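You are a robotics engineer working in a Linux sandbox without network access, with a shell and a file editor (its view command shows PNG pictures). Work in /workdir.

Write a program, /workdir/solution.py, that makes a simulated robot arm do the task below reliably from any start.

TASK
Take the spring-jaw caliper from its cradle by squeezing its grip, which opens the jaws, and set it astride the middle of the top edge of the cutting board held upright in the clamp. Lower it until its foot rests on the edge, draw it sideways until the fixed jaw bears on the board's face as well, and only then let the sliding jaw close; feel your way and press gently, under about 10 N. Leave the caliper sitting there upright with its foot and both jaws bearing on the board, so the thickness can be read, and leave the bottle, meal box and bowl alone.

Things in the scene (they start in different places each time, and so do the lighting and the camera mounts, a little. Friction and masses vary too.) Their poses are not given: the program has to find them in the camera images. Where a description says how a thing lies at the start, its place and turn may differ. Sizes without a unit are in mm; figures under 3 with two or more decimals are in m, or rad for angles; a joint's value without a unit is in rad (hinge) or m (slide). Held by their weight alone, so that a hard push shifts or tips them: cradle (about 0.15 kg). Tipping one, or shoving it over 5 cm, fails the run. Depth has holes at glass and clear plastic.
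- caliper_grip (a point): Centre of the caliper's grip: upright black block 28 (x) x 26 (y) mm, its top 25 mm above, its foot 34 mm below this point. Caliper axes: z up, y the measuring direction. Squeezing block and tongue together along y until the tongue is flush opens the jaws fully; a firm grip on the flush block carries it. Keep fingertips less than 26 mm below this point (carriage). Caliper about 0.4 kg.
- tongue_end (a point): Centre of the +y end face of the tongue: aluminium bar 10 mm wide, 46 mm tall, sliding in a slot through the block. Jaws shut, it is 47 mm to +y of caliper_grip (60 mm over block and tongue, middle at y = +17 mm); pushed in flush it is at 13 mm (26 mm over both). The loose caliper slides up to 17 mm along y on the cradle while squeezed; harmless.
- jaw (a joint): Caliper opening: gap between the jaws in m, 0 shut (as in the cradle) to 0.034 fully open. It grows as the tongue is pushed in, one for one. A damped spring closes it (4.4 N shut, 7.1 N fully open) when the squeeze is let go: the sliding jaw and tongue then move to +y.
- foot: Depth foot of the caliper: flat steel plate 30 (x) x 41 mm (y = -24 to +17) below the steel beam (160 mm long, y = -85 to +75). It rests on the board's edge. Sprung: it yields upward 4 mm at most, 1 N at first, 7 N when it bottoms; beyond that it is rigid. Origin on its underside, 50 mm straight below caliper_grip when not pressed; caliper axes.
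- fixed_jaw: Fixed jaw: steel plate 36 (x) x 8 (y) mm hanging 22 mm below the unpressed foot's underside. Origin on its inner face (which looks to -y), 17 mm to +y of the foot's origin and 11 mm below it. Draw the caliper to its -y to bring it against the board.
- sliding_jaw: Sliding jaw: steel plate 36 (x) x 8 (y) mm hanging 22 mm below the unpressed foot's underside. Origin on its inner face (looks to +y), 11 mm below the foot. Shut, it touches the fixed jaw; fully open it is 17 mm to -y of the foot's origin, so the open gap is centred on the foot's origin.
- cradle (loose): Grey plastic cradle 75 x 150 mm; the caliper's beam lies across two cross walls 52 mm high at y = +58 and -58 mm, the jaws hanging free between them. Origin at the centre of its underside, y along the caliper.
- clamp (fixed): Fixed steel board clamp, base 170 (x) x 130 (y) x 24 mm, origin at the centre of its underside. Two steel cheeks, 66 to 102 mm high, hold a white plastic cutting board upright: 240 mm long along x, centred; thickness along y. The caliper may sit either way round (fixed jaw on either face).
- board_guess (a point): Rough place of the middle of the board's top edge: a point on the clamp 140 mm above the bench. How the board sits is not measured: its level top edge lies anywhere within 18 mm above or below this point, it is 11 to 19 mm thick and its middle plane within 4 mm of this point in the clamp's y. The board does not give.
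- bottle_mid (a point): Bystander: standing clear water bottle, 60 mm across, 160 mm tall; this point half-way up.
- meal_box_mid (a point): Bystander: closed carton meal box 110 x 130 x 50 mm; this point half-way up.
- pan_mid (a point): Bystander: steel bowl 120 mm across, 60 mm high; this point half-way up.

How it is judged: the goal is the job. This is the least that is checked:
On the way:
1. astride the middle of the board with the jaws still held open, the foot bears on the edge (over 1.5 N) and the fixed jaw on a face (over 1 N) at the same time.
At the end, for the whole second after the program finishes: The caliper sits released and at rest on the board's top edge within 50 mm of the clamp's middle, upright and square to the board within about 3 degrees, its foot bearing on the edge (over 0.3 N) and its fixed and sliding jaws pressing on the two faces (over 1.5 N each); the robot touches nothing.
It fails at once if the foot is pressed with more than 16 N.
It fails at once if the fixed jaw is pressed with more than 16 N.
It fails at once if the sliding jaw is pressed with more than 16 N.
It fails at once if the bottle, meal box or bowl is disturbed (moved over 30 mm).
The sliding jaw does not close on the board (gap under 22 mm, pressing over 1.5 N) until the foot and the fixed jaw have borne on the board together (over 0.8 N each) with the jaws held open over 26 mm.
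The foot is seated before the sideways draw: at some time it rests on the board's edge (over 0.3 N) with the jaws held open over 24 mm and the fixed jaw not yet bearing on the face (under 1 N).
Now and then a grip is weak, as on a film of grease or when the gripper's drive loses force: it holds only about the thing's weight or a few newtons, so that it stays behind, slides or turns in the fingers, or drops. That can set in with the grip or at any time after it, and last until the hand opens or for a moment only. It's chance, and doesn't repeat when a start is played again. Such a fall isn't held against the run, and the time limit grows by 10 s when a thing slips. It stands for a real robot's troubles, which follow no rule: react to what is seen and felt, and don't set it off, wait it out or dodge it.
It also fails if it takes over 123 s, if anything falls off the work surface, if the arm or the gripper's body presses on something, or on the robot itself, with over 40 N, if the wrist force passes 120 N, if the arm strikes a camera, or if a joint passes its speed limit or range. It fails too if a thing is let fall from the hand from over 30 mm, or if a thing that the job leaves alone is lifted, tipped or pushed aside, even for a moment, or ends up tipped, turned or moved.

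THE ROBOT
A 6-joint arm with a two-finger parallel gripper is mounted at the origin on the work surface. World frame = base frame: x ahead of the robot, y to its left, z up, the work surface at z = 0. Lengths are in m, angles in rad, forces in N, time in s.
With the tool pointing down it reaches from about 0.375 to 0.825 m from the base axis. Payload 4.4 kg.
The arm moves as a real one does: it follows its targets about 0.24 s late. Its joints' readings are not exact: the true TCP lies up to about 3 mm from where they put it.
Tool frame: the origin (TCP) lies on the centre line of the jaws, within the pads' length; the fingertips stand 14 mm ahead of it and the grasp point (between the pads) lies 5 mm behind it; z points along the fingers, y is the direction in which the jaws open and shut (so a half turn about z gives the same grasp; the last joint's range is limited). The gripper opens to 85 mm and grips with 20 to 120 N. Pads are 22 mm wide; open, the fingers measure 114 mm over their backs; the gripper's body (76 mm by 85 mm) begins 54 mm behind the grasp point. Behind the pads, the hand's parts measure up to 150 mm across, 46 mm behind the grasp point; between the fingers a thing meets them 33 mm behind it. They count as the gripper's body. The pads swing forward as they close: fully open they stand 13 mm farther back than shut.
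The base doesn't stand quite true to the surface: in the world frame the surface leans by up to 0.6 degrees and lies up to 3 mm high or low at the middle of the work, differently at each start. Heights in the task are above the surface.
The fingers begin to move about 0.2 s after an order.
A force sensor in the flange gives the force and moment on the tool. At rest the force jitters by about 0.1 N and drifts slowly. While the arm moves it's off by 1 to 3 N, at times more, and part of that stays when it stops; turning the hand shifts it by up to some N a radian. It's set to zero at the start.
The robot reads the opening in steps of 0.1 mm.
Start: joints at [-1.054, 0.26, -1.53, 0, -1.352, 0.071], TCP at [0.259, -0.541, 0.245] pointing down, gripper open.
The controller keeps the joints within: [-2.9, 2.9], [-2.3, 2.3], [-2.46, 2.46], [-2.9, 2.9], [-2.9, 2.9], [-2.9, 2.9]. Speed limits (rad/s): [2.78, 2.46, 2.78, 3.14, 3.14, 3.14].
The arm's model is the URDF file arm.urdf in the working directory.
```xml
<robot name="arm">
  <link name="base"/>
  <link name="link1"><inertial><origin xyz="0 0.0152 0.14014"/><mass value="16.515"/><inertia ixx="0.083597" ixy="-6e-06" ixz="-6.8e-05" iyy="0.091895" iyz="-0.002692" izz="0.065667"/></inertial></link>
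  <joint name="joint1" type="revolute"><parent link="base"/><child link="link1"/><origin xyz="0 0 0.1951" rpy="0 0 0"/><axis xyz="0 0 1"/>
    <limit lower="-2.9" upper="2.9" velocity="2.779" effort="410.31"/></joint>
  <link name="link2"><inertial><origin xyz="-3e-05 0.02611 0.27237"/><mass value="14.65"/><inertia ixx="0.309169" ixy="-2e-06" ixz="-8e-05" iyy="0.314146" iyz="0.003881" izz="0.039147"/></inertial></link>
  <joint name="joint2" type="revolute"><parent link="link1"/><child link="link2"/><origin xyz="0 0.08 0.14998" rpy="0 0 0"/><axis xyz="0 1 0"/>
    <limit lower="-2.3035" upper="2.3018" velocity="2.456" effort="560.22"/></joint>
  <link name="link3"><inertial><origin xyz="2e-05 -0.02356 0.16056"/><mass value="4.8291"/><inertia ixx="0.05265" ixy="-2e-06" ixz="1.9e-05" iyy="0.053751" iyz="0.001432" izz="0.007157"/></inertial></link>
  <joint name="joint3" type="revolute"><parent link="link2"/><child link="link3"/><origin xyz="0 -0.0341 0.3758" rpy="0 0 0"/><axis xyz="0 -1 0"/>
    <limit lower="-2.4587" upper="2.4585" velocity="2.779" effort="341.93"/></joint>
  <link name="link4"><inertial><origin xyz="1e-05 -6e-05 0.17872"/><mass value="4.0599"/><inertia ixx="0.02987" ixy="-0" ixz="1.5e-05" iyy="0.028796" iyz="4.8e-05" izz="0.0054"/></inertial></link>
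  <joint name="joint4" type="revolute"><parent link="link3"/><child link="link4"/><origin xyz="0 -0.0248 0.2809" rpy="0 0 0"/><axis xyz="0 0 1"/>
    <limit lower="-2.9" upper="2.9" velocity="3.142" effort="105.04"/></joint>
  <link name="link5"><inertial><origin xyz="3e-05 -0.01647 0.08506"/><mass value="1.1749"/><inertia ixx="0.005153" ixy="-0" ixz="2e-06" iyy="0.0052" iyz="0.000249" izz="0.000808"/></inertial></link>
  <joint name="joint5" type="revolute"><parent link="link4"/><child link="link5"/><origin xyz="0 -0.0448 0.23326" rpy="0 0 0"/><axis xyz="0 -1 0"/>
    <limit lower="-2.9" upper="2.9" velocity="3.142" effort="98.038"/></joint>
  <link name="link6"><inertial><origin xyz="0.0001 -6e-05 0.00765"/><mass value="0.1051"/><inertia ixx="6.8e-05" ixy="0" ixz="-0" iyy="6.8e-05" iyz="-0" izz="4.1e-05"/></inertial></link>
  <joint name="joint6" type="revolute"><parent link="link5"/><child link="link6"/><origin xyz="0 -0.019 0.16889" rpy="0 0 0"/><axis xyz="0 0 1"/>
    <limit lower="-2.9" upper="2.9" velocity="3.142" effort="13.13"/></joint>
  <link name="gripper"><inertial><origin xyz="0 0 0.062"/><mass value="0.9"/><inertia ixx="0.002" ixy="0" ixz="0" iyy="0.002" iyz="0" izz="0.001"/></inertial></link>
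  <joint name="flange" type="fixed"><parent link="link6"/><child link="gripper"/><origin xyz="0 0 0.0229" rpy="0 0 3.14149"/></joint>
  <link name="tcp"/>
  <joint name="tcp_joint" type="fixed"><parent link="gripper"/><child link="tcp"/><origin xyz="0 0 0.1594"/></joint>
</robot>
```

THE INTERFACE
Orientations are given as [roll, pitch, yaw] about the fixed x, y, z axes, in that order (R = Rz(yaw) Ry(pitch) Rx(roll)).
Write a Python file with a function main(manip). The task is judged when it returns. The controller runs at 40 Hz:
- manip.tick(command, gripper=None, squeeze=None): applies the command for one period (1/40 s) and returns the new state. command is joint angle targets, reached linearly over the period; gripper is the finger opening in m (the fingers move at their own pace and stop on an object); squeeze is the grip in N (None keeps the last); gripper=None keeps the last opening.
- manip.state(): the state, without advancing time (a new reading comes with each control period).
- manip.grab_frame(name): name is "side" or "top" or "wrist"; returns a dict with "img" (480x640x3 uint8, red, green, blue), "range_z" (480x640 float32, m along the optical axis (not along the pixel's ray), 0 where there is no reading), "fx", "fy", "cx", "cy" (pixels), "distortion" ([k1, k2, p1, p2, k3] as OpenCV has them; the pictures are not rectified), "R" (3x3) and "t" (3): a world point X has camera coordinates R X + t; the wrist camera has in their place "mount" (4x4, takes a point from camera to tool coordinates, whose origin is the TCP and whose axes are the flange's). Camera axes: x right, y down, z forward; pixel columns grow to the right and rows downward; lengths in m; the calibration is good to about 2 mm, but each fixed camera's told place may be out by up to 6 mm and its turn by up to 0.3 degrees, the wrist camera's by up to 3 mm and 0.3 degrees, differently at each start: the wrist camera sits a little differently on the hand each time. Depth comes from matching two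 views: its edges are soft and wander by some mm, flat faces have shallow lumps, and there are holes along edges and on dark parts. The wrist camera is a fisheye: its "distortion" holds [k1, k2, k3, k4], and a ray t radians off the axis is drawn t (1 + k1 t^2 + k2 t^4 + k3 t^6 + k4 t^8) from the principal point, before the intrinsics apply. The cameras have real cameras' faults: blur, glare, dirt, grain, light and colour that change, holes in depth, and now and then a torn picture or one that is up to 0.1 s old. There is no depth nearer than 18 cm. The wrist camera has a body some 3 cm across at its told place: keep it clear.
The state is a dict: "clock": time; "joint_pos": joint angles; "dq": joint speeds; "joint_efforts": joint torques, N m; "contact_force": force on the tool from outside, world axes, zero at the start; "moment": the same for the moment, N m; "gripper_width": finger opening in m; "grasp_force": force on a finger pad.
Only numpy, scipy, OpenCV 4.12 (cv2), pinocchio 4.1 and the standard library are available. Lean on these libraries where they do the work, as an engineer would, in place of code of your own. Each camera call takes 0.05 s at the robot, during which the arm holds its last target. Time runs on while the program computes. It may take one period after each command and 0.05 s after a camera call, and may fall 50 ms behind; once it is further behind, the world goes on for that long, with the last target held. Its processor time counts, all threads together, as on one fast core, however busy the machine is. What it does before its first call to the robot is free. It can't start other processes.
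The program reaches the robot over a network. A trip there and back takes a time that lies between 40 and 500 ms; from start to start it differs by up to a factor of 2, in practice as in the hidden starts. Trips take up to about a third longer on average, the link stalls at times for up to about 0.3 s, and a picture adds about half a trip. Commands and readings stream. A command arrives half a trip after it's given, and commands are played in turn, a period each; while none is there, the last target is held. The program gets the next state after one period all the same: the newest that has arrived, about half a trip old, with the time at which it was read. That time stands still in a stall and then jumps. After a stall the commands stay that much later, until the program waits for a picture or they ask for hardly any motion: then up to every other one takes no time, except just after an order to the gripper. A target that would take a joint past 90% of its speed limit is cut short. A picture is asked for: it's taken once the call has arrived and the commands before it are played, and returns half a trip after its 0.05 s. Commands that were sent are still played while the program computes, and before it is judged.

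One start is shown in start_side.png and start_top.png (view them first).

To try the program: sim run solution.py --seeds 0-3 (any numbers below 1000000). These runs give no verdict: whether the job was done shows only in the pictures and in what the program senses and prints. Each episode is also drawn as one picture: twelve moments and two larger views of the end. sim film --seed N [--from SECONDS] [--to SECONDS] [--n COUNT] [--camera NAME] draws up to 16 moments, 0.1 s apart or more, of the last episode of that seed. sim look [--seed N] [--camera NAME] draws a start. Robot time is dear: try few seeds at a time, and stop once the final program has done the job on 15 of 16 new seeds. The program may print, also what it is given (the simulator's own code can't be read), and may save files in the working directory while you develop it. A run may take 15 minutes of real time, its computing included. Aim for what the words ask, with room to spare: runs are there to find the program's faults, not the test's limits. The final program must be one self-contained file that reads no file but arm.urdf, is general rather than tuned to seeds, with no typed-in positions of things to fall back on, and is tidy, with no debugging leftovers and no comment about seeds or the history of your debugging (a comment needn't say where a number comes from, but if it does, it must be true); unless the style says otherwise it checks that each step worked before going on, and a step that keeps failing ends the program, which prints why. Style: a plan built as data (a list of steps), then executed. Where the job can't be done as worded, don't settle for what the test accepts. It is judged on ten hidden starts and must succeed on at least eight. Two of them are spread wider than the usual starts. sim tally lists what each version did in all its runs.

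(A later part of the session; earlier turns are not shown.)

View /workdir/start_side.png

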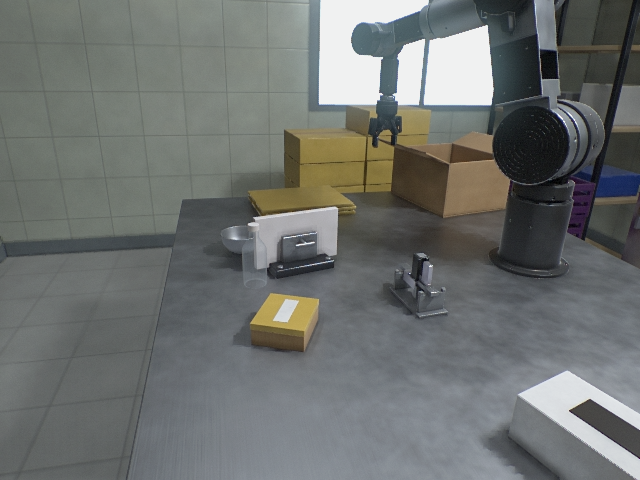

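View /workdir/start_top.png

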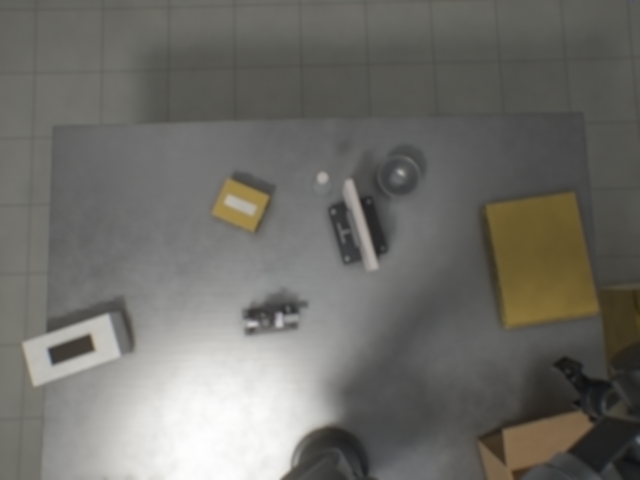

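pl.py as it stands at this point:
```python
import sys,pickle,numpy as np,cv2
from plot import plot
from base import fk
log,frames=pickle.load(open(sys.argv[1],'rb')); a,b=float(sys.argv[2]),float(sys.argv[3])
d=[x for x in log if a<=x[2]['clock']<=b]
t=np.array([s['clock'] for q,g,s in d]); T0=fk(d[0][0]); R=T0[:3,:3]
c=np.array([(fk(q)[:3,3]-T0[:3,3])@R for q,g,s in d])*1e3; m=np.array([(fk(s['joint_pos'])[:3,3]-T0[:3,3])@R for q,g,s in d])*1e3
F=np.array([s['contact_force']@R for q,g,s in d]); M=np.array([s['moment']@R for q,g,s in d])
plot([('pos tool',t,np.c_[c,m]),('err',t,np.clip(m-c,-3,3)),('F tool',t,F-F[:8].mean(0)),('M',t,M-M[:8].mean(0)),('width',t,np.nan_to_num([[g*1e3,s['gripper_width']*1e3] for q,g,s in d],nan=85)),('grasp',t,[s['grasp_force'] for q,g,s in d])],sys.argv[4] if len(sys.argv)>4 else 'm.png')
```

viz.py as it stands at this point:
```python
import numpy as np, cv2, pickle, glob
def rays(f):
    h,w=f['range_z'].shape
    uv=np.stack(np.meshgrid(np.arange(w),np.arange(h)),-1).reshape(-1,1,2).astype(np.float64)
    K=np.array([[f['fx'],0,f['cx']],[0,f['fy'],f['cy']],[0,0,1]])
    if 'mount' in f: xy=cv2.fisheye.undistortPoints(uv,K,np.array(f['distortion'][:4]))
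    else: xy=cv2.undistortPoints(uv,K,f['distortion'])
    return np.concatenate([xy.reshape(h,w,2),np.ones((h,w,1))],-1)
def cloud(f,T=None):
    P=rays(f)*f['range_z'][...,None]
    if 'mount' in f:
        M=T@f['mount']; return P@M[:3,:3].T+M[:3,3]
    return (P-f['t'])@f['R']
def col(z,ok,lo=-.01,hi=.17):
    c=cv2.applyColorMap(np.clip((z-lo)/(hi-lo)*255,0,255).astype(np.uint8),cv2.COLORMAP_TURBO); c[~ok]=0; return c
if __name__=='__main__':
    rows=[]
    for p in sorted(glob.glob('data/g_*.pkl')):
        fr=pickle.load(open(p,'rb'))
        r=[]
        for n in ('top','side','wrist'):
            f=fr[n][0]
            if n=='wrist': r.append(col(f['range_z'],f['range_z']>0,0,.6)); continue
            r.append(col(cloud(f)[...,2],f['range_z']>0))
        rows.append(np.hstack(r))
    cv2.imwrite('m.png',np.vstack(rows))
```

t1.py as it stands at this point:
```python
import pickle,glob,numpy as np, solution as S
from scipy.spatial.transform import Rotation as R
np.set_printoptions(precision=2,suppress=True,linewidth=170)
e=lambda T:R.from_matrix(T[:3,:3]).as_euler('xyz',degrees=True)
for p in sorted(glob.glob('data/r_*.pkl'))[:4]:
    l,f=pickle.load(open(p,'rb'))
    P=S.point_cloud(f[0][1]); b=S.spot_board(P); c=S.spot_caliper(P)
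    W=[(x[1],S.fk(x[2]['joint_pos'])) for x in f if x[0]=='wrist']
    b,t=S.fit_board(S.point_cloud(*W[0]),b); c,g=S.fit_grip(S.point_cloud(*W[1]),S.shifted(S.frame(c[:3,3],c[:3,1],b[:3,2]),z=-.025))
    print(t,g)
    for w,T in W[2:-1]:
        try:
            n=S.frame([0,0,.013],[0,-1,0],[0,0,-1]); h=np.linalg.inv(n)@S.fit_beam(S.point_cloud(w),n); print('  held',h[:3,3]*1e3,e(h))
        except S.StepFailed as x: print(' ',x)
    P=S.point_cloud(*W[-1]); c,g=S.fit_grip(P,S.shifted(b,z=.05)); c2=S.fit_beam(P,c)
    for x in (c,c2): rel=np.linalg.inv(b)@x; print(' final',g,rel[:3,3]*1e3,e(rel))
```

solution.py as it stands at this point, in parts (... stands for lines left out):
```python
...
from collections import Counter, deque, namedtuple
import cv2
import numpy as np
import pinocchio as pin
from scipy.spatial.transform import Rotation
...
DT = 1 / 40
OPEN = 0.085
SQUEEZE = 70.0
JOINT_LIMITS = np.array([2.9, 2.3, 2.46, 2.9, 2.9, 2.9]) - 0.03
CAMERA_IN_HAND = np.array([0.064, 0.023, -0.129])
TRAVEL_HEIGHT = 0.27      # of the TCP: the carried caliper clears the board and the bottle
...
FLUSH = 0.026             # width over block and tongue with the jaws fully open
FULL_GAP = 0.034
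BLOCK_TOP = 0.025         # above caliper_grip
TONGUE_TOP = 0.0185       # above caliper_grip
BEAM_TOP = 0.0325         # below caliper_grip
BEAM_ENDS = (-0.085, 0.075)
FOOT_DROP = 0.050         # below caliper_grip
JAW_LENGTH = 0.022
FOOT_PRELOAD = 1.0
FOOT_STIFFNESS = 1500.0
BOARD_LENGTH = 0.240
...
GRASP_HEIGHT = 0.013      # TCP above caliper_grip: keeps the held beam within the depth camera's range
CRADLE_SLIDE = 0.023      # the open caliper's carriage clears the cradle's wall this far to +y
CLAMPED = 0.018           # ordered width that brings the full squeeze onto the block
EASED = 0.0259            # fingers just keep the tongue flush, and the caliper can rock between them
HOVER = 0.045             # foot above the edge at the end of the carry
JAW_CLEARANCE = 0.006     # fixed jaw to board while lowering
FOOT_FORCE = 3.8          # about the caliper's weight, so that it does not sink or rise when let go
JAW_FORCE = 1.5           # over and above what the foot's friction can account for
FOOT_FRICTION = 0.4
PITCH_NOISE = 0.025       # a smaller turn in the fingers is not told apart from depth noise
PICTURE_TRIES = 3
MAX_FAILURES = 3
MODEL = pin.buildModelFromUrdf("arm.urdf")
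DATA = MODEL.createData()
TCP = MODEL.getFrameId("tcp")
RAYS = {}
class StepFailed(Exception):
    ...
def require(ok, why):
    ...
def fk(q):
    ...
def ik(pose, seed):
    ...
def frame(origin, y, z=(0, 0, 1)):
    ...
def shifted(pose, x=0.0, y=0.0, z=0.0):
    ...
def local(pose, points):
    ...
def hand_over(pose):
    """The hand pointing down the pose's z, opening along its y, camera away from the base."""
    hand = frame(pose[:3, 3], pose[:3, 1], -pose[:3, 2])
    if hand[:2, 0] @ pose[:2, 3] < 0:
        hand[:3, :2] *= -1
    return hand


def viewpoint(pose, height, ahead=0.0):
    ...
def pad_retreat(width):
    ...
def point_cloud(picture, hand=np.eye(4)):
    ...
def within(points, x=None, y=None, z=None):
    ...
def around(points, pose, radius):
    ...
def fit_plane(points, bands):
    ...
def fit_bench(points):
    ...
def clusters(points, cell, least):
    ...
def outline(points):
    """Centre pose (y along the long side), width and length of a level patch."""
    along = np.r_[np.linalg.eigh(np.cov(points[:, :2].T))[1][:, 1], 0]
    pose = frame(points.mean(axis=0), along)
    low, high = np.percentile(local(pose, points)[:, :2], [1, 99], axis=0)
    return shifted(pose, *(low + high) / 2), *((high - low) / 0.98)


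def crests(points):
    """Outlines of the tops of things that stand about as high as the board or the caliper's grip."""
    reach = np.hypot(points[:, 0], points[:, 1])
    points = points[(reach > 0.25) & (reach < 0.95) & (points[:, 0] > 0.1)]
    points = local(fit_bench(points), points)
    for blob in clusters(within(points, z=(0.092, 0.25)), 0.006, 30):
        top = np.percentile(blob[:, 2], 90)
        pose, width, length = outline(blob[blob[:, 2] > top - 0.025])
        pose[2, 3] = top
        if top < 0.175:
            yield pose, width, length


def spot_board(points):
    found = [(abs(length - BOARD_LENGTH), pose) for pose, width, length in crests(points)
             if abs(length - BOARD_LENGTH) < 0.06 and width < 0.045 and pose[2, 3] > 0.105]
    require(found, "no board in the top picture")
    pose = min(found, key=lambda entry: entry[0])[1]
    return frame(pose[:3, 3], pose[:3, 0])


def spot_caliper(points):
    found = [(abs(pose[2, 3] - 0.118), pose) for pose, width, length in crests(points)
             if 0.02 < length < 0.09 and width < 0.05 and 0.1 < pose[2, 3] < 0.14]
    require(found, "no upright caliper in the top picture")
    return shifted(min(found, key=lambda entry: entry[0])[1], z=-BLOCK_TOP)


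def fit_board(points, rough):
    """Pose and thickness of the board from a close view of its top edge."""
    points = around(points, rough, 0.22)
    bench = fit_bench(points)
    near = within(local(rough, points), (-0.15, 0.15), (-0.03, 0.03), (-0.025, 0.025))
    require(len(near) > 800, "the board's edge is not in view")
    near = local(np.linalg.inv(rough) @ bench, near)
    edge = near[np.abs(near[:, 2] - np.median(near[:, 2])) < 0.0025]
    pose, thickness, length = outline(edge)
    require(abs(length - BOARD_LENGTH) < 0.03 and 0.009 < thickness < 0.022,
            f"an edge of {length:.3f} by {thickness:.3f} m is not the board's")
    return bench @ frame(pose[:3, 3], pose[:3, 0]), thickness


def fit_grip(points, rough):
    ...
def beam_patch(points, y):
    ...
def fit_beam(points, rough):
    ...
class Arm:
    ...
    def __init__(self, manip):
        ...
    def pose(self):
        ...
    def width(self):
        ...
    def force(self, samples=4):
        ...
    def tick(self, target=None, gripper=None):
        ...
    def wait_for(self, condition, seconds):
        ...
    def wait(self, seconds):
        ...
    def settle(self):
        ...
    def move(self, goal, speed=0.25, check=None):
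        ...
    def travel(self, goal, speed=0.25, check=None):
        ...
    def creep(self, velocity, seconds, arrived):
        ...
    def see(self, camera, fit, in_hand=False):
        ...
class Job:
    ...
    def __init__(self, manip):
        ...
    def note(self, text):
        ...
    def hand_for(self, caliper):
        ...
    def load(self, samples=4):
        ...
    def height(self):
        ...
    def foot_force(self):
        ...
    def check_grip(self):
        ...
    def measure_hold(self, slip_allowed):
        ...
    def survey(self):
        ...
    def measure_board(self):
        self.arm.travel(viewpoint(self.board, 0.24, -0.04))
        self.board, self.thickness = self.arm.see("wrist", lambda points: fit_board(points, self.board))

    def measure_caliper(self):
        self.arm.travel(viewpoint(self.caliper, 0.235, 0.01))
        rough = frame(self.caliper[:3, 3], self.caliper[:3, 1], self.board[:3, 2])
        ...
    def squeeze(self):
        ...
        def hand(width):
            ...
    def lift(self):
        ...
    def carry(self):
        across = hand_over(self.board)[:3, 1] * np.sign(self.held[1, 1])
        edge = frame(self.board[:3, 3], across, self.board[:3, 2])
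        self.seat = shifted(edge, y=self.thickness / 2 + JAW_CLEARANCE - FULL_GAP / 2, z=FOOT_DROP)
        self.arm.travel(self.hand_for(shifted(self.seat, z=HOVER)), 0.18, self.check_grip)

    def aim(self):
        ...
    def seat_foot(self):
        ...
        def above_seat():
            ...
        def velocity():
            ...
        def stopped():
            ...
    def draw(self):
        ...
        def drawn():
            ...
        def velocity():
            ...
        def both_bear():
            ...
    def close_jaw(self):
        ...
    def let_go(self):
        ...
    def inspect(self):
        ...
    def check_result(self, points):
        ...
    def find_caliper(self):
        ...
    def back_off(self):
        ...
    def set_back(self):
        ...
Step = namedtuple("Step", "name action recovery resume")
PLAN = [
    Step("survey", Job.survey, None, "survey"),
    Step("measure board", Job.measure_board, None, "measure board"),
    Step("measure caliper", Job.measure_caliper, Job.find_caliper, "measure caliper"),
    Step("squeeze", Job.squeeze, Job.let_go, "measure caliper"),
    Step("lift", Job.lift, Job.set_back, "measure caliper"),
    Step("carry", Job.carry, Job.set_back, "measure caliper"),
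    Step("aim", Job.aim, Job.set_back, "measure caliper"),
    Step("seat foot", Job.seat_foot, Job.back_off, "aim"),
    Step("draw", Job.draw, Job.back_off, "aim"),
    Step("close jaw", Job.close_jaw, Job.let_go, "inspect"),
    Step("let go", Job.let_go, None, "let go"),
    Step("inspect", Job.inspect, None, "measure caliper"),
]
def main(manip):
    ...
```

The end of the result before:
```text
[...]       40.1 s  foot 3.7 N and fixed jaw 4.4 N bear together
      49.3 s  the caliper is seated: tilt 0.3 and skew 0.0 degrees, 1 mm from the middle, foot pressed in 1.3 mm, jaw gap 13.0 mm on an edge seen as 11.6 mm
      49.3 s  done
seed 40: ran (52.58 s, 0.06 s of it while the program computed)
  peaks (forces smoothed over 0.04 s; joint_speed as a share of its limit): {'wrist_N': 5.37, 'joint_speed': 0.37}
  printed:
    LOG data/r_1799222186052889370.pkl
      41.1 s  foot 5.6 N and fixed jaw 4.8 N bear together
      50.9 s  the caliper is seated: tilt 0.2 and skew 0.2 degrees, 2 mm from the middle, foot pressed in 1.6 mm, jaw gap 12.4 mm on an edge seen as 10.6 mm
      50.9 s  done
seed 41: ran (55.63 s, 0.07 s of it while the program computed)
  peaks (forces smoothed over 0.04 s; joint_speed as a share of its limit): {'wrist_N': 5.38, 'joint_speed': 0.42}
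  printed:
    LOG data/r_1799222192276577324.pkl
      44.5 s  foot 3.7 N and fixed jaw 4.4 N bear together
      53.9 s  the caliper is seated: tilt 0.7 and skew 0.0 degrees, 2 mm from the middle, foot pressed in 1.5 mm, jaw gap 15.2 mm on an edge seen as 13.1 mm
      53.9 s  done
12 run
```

```bash
cd /workdir; python - <<'E'
s=open('solution.py').read()
s=s.replace('''opening along its y, camera away from the base."""''','''opening along its y, with the camera ahead of it."""''')
s=s.replace("    if hand[:2, 0] @ pose[:2, 3] < 0:\n","    if hand[0, 0] < 0:\n")
s=s.replace('''def crests(points):
    """Outlines of the tops of things that stand about as high as the board or the caliper's grip."""
    reach = np.hypot(points[:, 0], points[:, 1])
    points = points[(reach > 0.25) & (reach < 0.95) & (points[:, 0] > 0.1)]
    points = local(fit_bench(points), points)
''','''def work_area(points):
    """The points in front of the robot, with z measured from the bench."""
    reach = np.hypot(points[:, 0], points[:, 1])
    points = points[(reach > 0.25) & (reach < 0.95) & (points[:, 0] > 0.1)]
    return local(fit_bench(points), points)


def crests(points):
    """Outlines of the tops of things that stand about as high as the board or the caliper's grip."""
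''')
s=s.replace('''def spot_board(points):
    found = [(abs(length - BOARD_LENGTH), pose) for pose, width, length in crests(points)''','''def spot_board(points):
    """Rough pose of the board in the top camera's view: a long, thin crest."""
    found = [(abs(length - BOARD_LENGTH), pose) for pose, width, length in crests(work_area(points))''')
a=s.index('def spot_caliper('); b=s.index('def fit_board(')
s=s[:a]+'''def spot_caliper(points):
    """Rough pose of the caliper in the top camera's view: a small crest on a long, narrow body."""
    points = work_area(points)
    found = []
    for crest, width, length in crests(points):
        if length < 0.09 and width < 0.05 and 0.1 < crest[2, 3] < 0.14:
            body, _, extent = outline(within(around(points, crest, 0.09), z=(0.04, 0.14)))
            found.append((abs(extent - np.ptp(BEAM_ENDS)), frame(crest[:3, 3], body[:3, 1])))
    require(found, "no upright caliper in the top picture")
    return shifted(min(found, key=lambda entry: entry[0])[1], z=-BLOCK_TOP)


'''+s[b:]
s=s.replace('''        self.board, self.thickness = self.arm.see("wrist", lambda points: fit_board(points, self.board))
''','''        board, self.thickness = self.arm.see("wrist", lambda points: fit_board(points, self.board))
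        # The hand comes back the same way round, so that the camera's errors cancel.
        across = board[:3, 1] * np.sign(board[:3, 1] @ self.arm.target[:3, 1])
        self.board = frame(board[:3, 3], across, board[:3, 2])
''')
s=s.replace('''        across = hand_over(self.board)[:3, 1] * np.sign(self.held[1, 1])
        edge = frame(self.board[:3, 3], across, self.board[:3, 2])
''','''        edge = frame(self.board[:3, 3], self.board[:3, 1] * np.sign(self.held[1, 1]), self.board[:3, 2])
''')
open('solution.py','w').write(s)
E
cat > t2.py <<'E'
import pickle,glob,numpy as np, solution as S
np.set_printoptions(precision=1,suppress=True,linewidth=170)
for p in sorted(glob.glob('data/r_*.pkl'))[4:]:
    l,f=pickle.load(open(p,'rb'))
    P=S.point_cloud(f[0][1]); b0=S.spot_board(P); c0=S.spot_caliper(P)
    W=[(x[1],S.fk(x[2]['joint_pos'])) for x in f if x[0]=='wrist']
    b,t=S.fit_board(S.point_cloud(*W[0]),b0); c,g=S.fit_grip(S.point_cloud(*W[1]),S.frame(c0[:3,3],c0[:3,1],b[:3,2]))
    H=[]
    for w,T in W[2:-1]:
        try: H.append(S.fit_beam(S.point_cloud(w),S.frame([0,0,.013],[0,-1,0],[0,0,-1]))[2,3]*1e3)
        except S.StepFailed: H.append(np.nan)
    gf=np.array([s['grasp_force'] for q,g_,s in l]); k=np.where(gf>60)[0]
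    print(p[-12:],'rough err',S.local(c,c0[:3,3])*1e3,round(np.degrees(np.arcsin(c[:3,0]@c0[:3,1]))),S.local(b,b0[:3,3])*1e3,'cal',(c[:2,3]*1e3).round(),round(np.degrees(np.arctan2(c[1,1],c[0,1]))),'board',(b[:2,3]*1e3).round(),'gap',round(g*1e3,1),'held',np.array(H),'minF',gf[k[0]:k[-1]].min().round() if len(k) else '')
E
python t2.py; python pl.py data/r_1799222135547833231.pkl 33 51 m0.png
```

View /workdir/m0.png

```text
68617789.pkl rough err [-3.2 18.4 -4.5] -2 [-0.2  2.9 -6.8] cal [546. 112.] 78 board [ 403. -190.] gap 1.4 held [11.4 11.5] minF 70.0
68710609.pkl rough err [-1.3  8.3  0.5] -2 [ 2.5 -4.6  1.3] cal [ 452. -245.] 69 board [396. 292.] gap 0.9 held [11.8 11.7] minF 70.0
83050970.pkl rough err [-2.3 -3.6 -1.1] 3 [-2.7 -1.2 -2.1] cal [ 425. -300.] 85 board [521. 214.] gap 1.4 held [12.2 12.3] minF 69.0
86847946.pkl rough err [ 0.9 23.7 -8.2] 0 [ 3.7  6.7 -7. ] cal [436. 274.] 66 board [ 455. -110.] gap 1.0 held [12.3 12.3] minF 70.0
16399856.pkl rough err [ 3.6 18.9 -2.5] 0 [ 6.7  2.6 -3.2] cal [499. 247.] 93 board [ 594. -135.] gap 1.3 held [11.7 11.5] minF 70.0
70042226.pkl rough err [ 0.4 -8.2  1.2] 0 [ 1.  -1.8  0.2] cal [ 438. -270.] 58 board [415. 185.] gap 0.7 held [12.3 12.3] minF 70.0
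04926500.pkl rough err [-4.8 14.9 -5.9] 0 [ 1.8 -7.  -7.7] cal [425. 309.] 139 board [ 612. -116.] gap 0.8 held [11.7 11.8] minF 70.0
12584092.pkl rough err [-10.3  20.2  -6.4] 1 [-5.6  2.8 -7.1] cal [ 487. -261.] 97 board [534. 209.] gap 1.3 held [11.9 12. ] minF 69.0
12180144.pkl rough err [-4.1 11.4 -3.5] -1 [ 3.3 -5.9 -9. ] cal [527. 243.] 129 board [ 417. -166.] gap 1.0 held [12.4 12.6] minF 69.0
13782706.pkl rough err [ -1.1  21.6 -10. ] -2 [ 5.8  8.3 -6.5] cal [ 536. -188.] 53 board [455. 235.] gap 1.1 held [12.2 12.1] minF 70.0
38733727.pkl rough err [-2.1 -4.3  0.2] 1 [-3.1 -1.  -4.4] cal [474.  80.] 82 board [ 513. -123.] gap 1.3 held [12.2  nan 12.1 12.2  nan  nan 13.6 13.3] minF 0.0
67210038.pkl rough err [  1.2  -9.7 -10. ] -1 [ 6.4 -0.7 -6.2] cal [ 455. -251.] 65 board [579. 194.] gap 0.9 held [11.8  nan 12.6 12.4 12.5] minF 0.0
63808649.pkl rough err [ 2.4 -0.8  0.9] 0 [-3.8  5.8 -0.5] cal [ 432. -275.] 58 board [416. 176.] gap 0.8 held [] minF 
77299280.pkl rough err [1.1 9.8 0.3] -2 [-2.7 -1.9 -1.7] cal [ 478. -257.] 44 board [594. 112.] gap 1.2 held [11.4 11.6] minF 70.0
97821401.pkl rough err [ 5.4 19.4 -7.1] 0 [ 7.5  0.6 -5.6] cal [575. 213.] 85 board [ 545. -206.] gap 1.0 held [11.7 11.6] minF 70.0
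40016954.pkl rough err [-4.4 20.5  1.1] -4 [-1.8 -1.8 -2.7] cal [551. 252.] 109 board [ 580. -202.] gap 0.5 held [11.4 11.4] minF 71.0
51323760.pkl rough err [ 6.6  8.7 -2.3] -3 [ 2.3  8.5 -5.6] cal [511. 208.] 119 board [ 506. -208.] gap 1.1 held [11.6 11.5] minF 70.0
Traceback (most recent call last):
  File "/workdir/t2.py", line 5, in <module>
    P=S.point_cloud(f[0][1]); b0=S.spot_board(P); c0=S.spot_caliper(P)
                                 ~~~~~~~~~~~~^^^
  File "/workdir/solution.py", line 210, in spot_board
    require(found, "no board in the top picture")
    ~~~~~~~^^^^^^^^^^^^^^^^^^^^^^^^^^^^^^^^^^^^^^
  File "/workdir/solution.py", line 61, in require
    raise StepFailed(why)
solution.StepFailed: no board in the top picture
```

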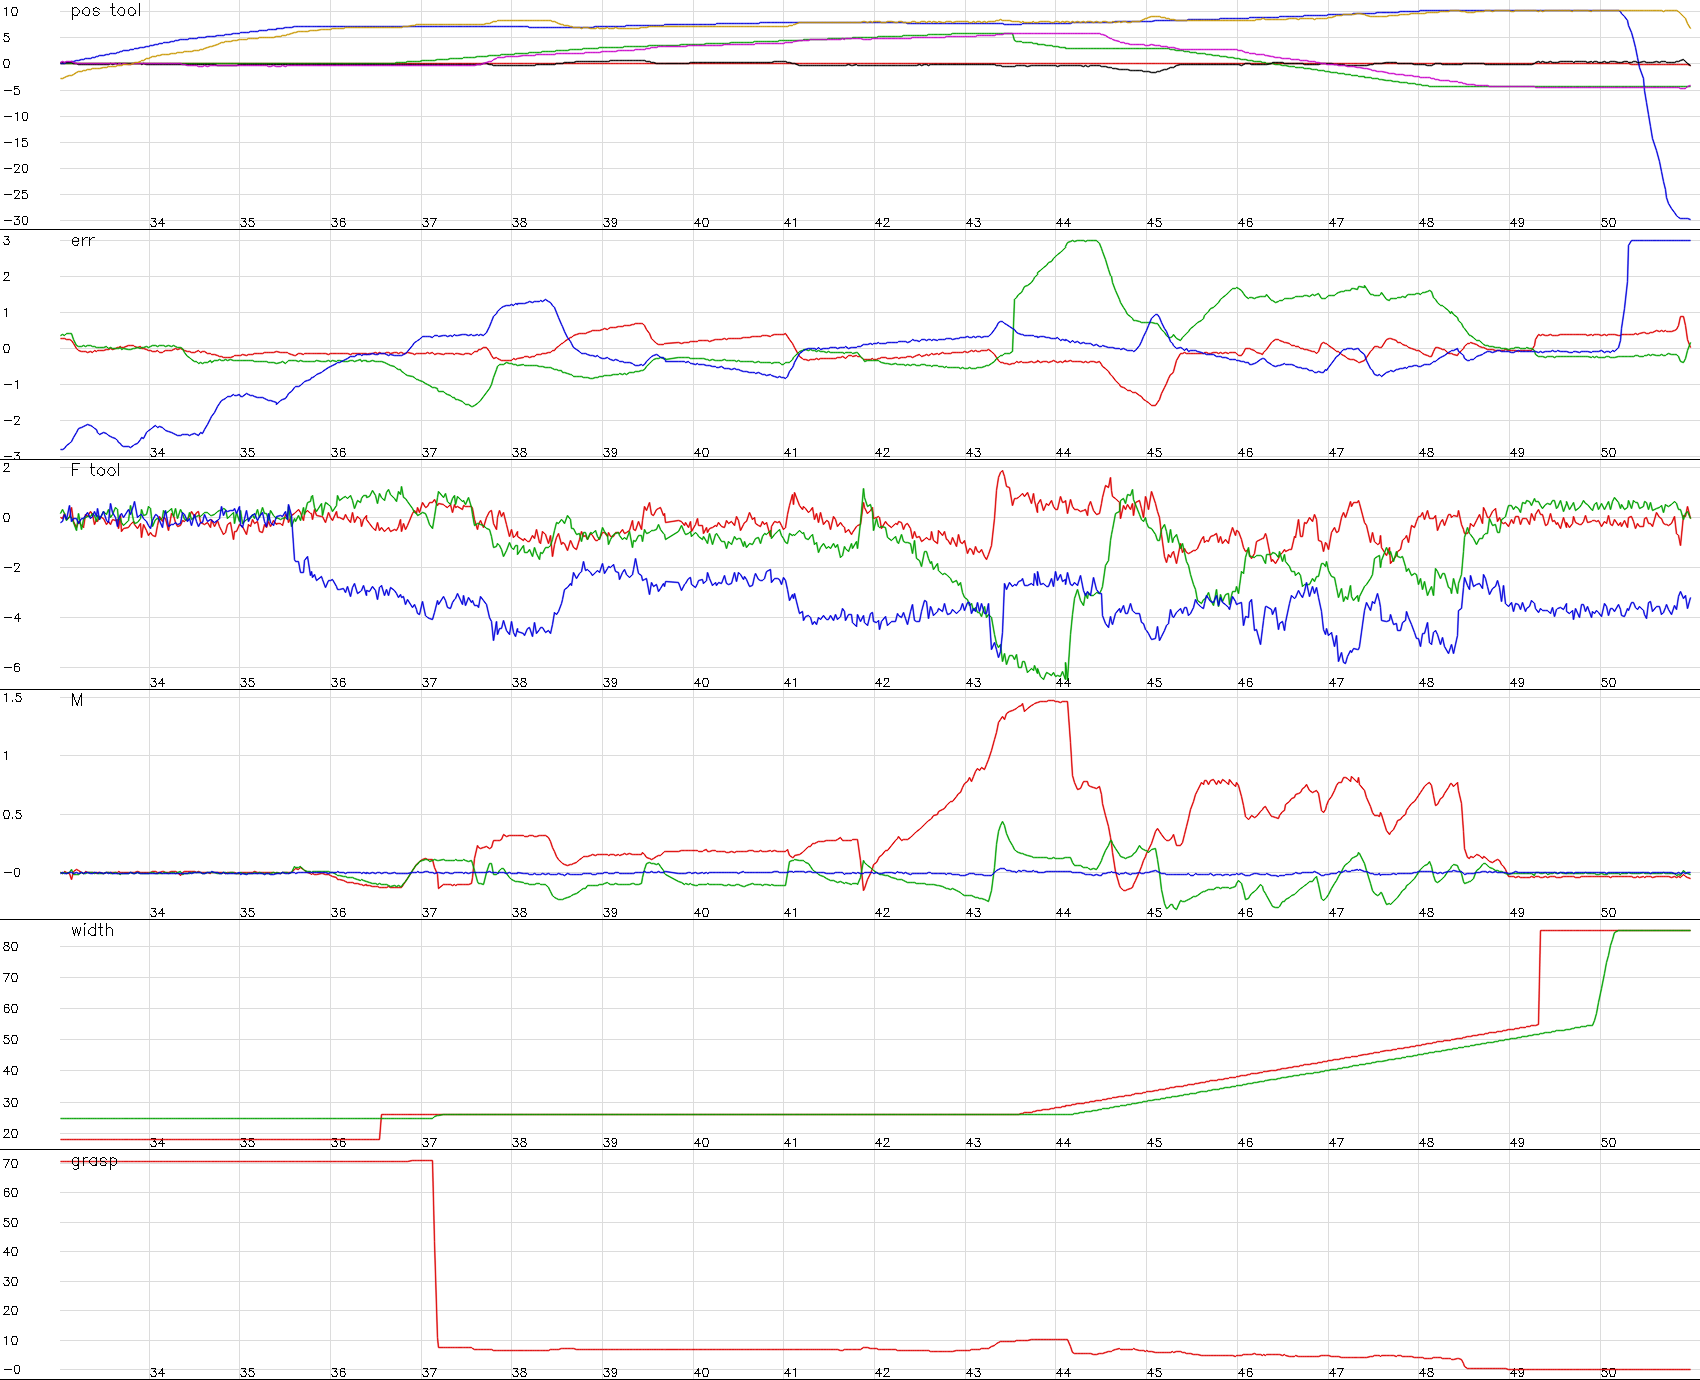

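```bash
cd /workdir; cat > t3.py <<'E'
import pickle,glob,numpy as np,cv2, solution as S
from viz import cloud,col
np.set_printoptions(precision=3,suppress=True,linewidth=170,legacy='1.25')
ims=[]
for p in sorted(glob.glob('data/r_*.pkl')):
    l,f=pickle.load(open(p,'rb'))
    tops=[x[1] for x in f if x[0]=='top']
    print(p[-12:],''.join(x[0][0] for x in f),[(round(c[2,3],3),round(w,3),round(l,3)) for c,w,l in S.crests(S.work_area(S.point_cloud(tops[0])))])
    if len(tops)>1:
        for t in tops[:2]: ims.append(np.hstack([t['img'][...,::-1],col(cloud(t)[...,2],t['range_z']>0)]))
cv2.imwrite('m.png',np.vstack(ims))
E
python t3.py
```

View /workdir/m.png

```text
51308160.pkl twwwwwswwws [(0.119, 0.02, 0.231), (0.118, 0.025, 0.06), (0.162, 0.025, 0.028)]
77116168.pkl twwwwwswwws [(0.141, 0.025, 0.235), (0.118, 0.02, 0.065), (0.164, 0.023, 0.031)]
68102896.pkl twwwwwww [(0.141, 0.025, 0.235), (0.118, 0.02, 0.065), (0.164, 0.023, 0.031)]
68150896.pkl twwwwwww [(0.127, 0.021, 0.236), (0.12, 0.026, 0.054), (0.16, 0.025, 0.032)]
68617789.pkl twwwww [(0.139, 0.017, 0.234), (0.119, 0.022, 0.059), (0.162, 0.025, 0.029)]
68710609.pkl twwwww [(0.138, 0.019, 0.234), (0.118, 0.026, 0.059), (0.161, 0.024, 0.031)]
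83050970.pkl twwwww [(0.135, 0.02, 0.235), (0.121, 0.026, 0.028), (0.162, 0.025, 0.026)]
86847946.pkl twwwww [(0.149, 0.019, 0.235), (0.117, 0.032, 0.06), (0.164, 0.026, 0.031)]
16399856.pkl twwwww [(0.124, 0.021, 0.236), (0.118, 0.022, 0.052), (0.161, 0.021, 0.03)]
70042226.pkl twwwww [(0.153, 0.024, 0.232), (0.118, 0.032, 0.032), (0.159, 0.025, 0.03)]
04926500.pkl twwwww [(0.145, 0.021, 0.231), (0.118, 0.032, 0.06), (0.161, 0.025, 0.029)]
12584092.pkl twwwww [(0.144, 0.023, 0.232), (0.117, 0.022, 0.064), (0.16, 0.024, 0.026)]
12180144.pkl twwwww [(0.126, 0.017, 0.228), (0.118, 0.022, 0.053), (0.161, 0.023, 0.026)]
13782706.pkl twwwww [(0.144, 0.02, 0.233), (0.115, 0.023, 0.057), (0.163, 0.023, 0.027)]
38733727.pkl twwwwwwwwwww [(0.121, 0.017, 0.233), (0.16, 0.024, 0.027), (0.12, 0.02, 0.028)]
67210038.pkl twwwwwwww [(0.134, 0.021, 0.235), (0.161, 0.025, 0.028), (0.117, 0.019, 0.029), (0.104, 0.009, 0.024)]
63808649.pkl tww [(0.153, 0.024, 0.232), (0.118, 0.032, 0.032), (0.159, 0.025, 0.03)]
77299280.pkl twwwww [(0.143, 0.019, 0.232), (0.12, 0.029, 0.06), (0.16, 0.025, 0.027)]
97821401.pkl twwwww [(0.154, 0.016, 0.226), (0.116, 0.025, 0.057), (0.16, 0.021, 0.026)]
40016954.pkl twwwww [(0.122, 0.021, 0.231), (0.121, 0.023, 0.058), (0.161, 0.026, 0.028)]
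51323760.pkl twwwww [(0.14, 0.023, 0.23), (0.122, 0.027, 0.031), (0.161, 0.026, 0.027)]
32489228.pkl ttwwwwwwww [(0.126, 0.02, 0.173), (0.122, 0.026, 0.056), (0.128, 0.019, 0.049), (0.163, 0.023, 0.029)]
47833231.pkl twwwww [(0.144, 0.018, 0.23), (0.122, 0.024, 0.028), (0.159, 0.024, 0.029)]
67885725.pkl twwwww [(0.137, 0.021, 0.235), (0.12, 0.021, 0.056), (0.161, 0.025, 0.029)]
56478746.pkl twwwww [(0.144, 0.02, 0.24), (0.118, 0.023, 0.06), (0.163, 0.026, 0.029)]
68749238.pkl twwwwww [(0.125, 0.021, 0.228), (0.12, 0.022, 0.055), (0.161, 0.025, 0.026)]
22080126.pkl twwwww [(0.142, 0.019, 0.23), (0.12, 0.021, 0.055), (0.163, 0.023, 0.03)]
52889370.pkl twwwww [(0.121, 0.017, 0.229), (0.12, 0.026, 0.055), (0.161, 0.025, 0.03)]
76577324.pkl twwwww [(0.151, 0.022, 0.231), (0.119, 0.026, 0.063), (0.161, 0.026, 0.029)]
```

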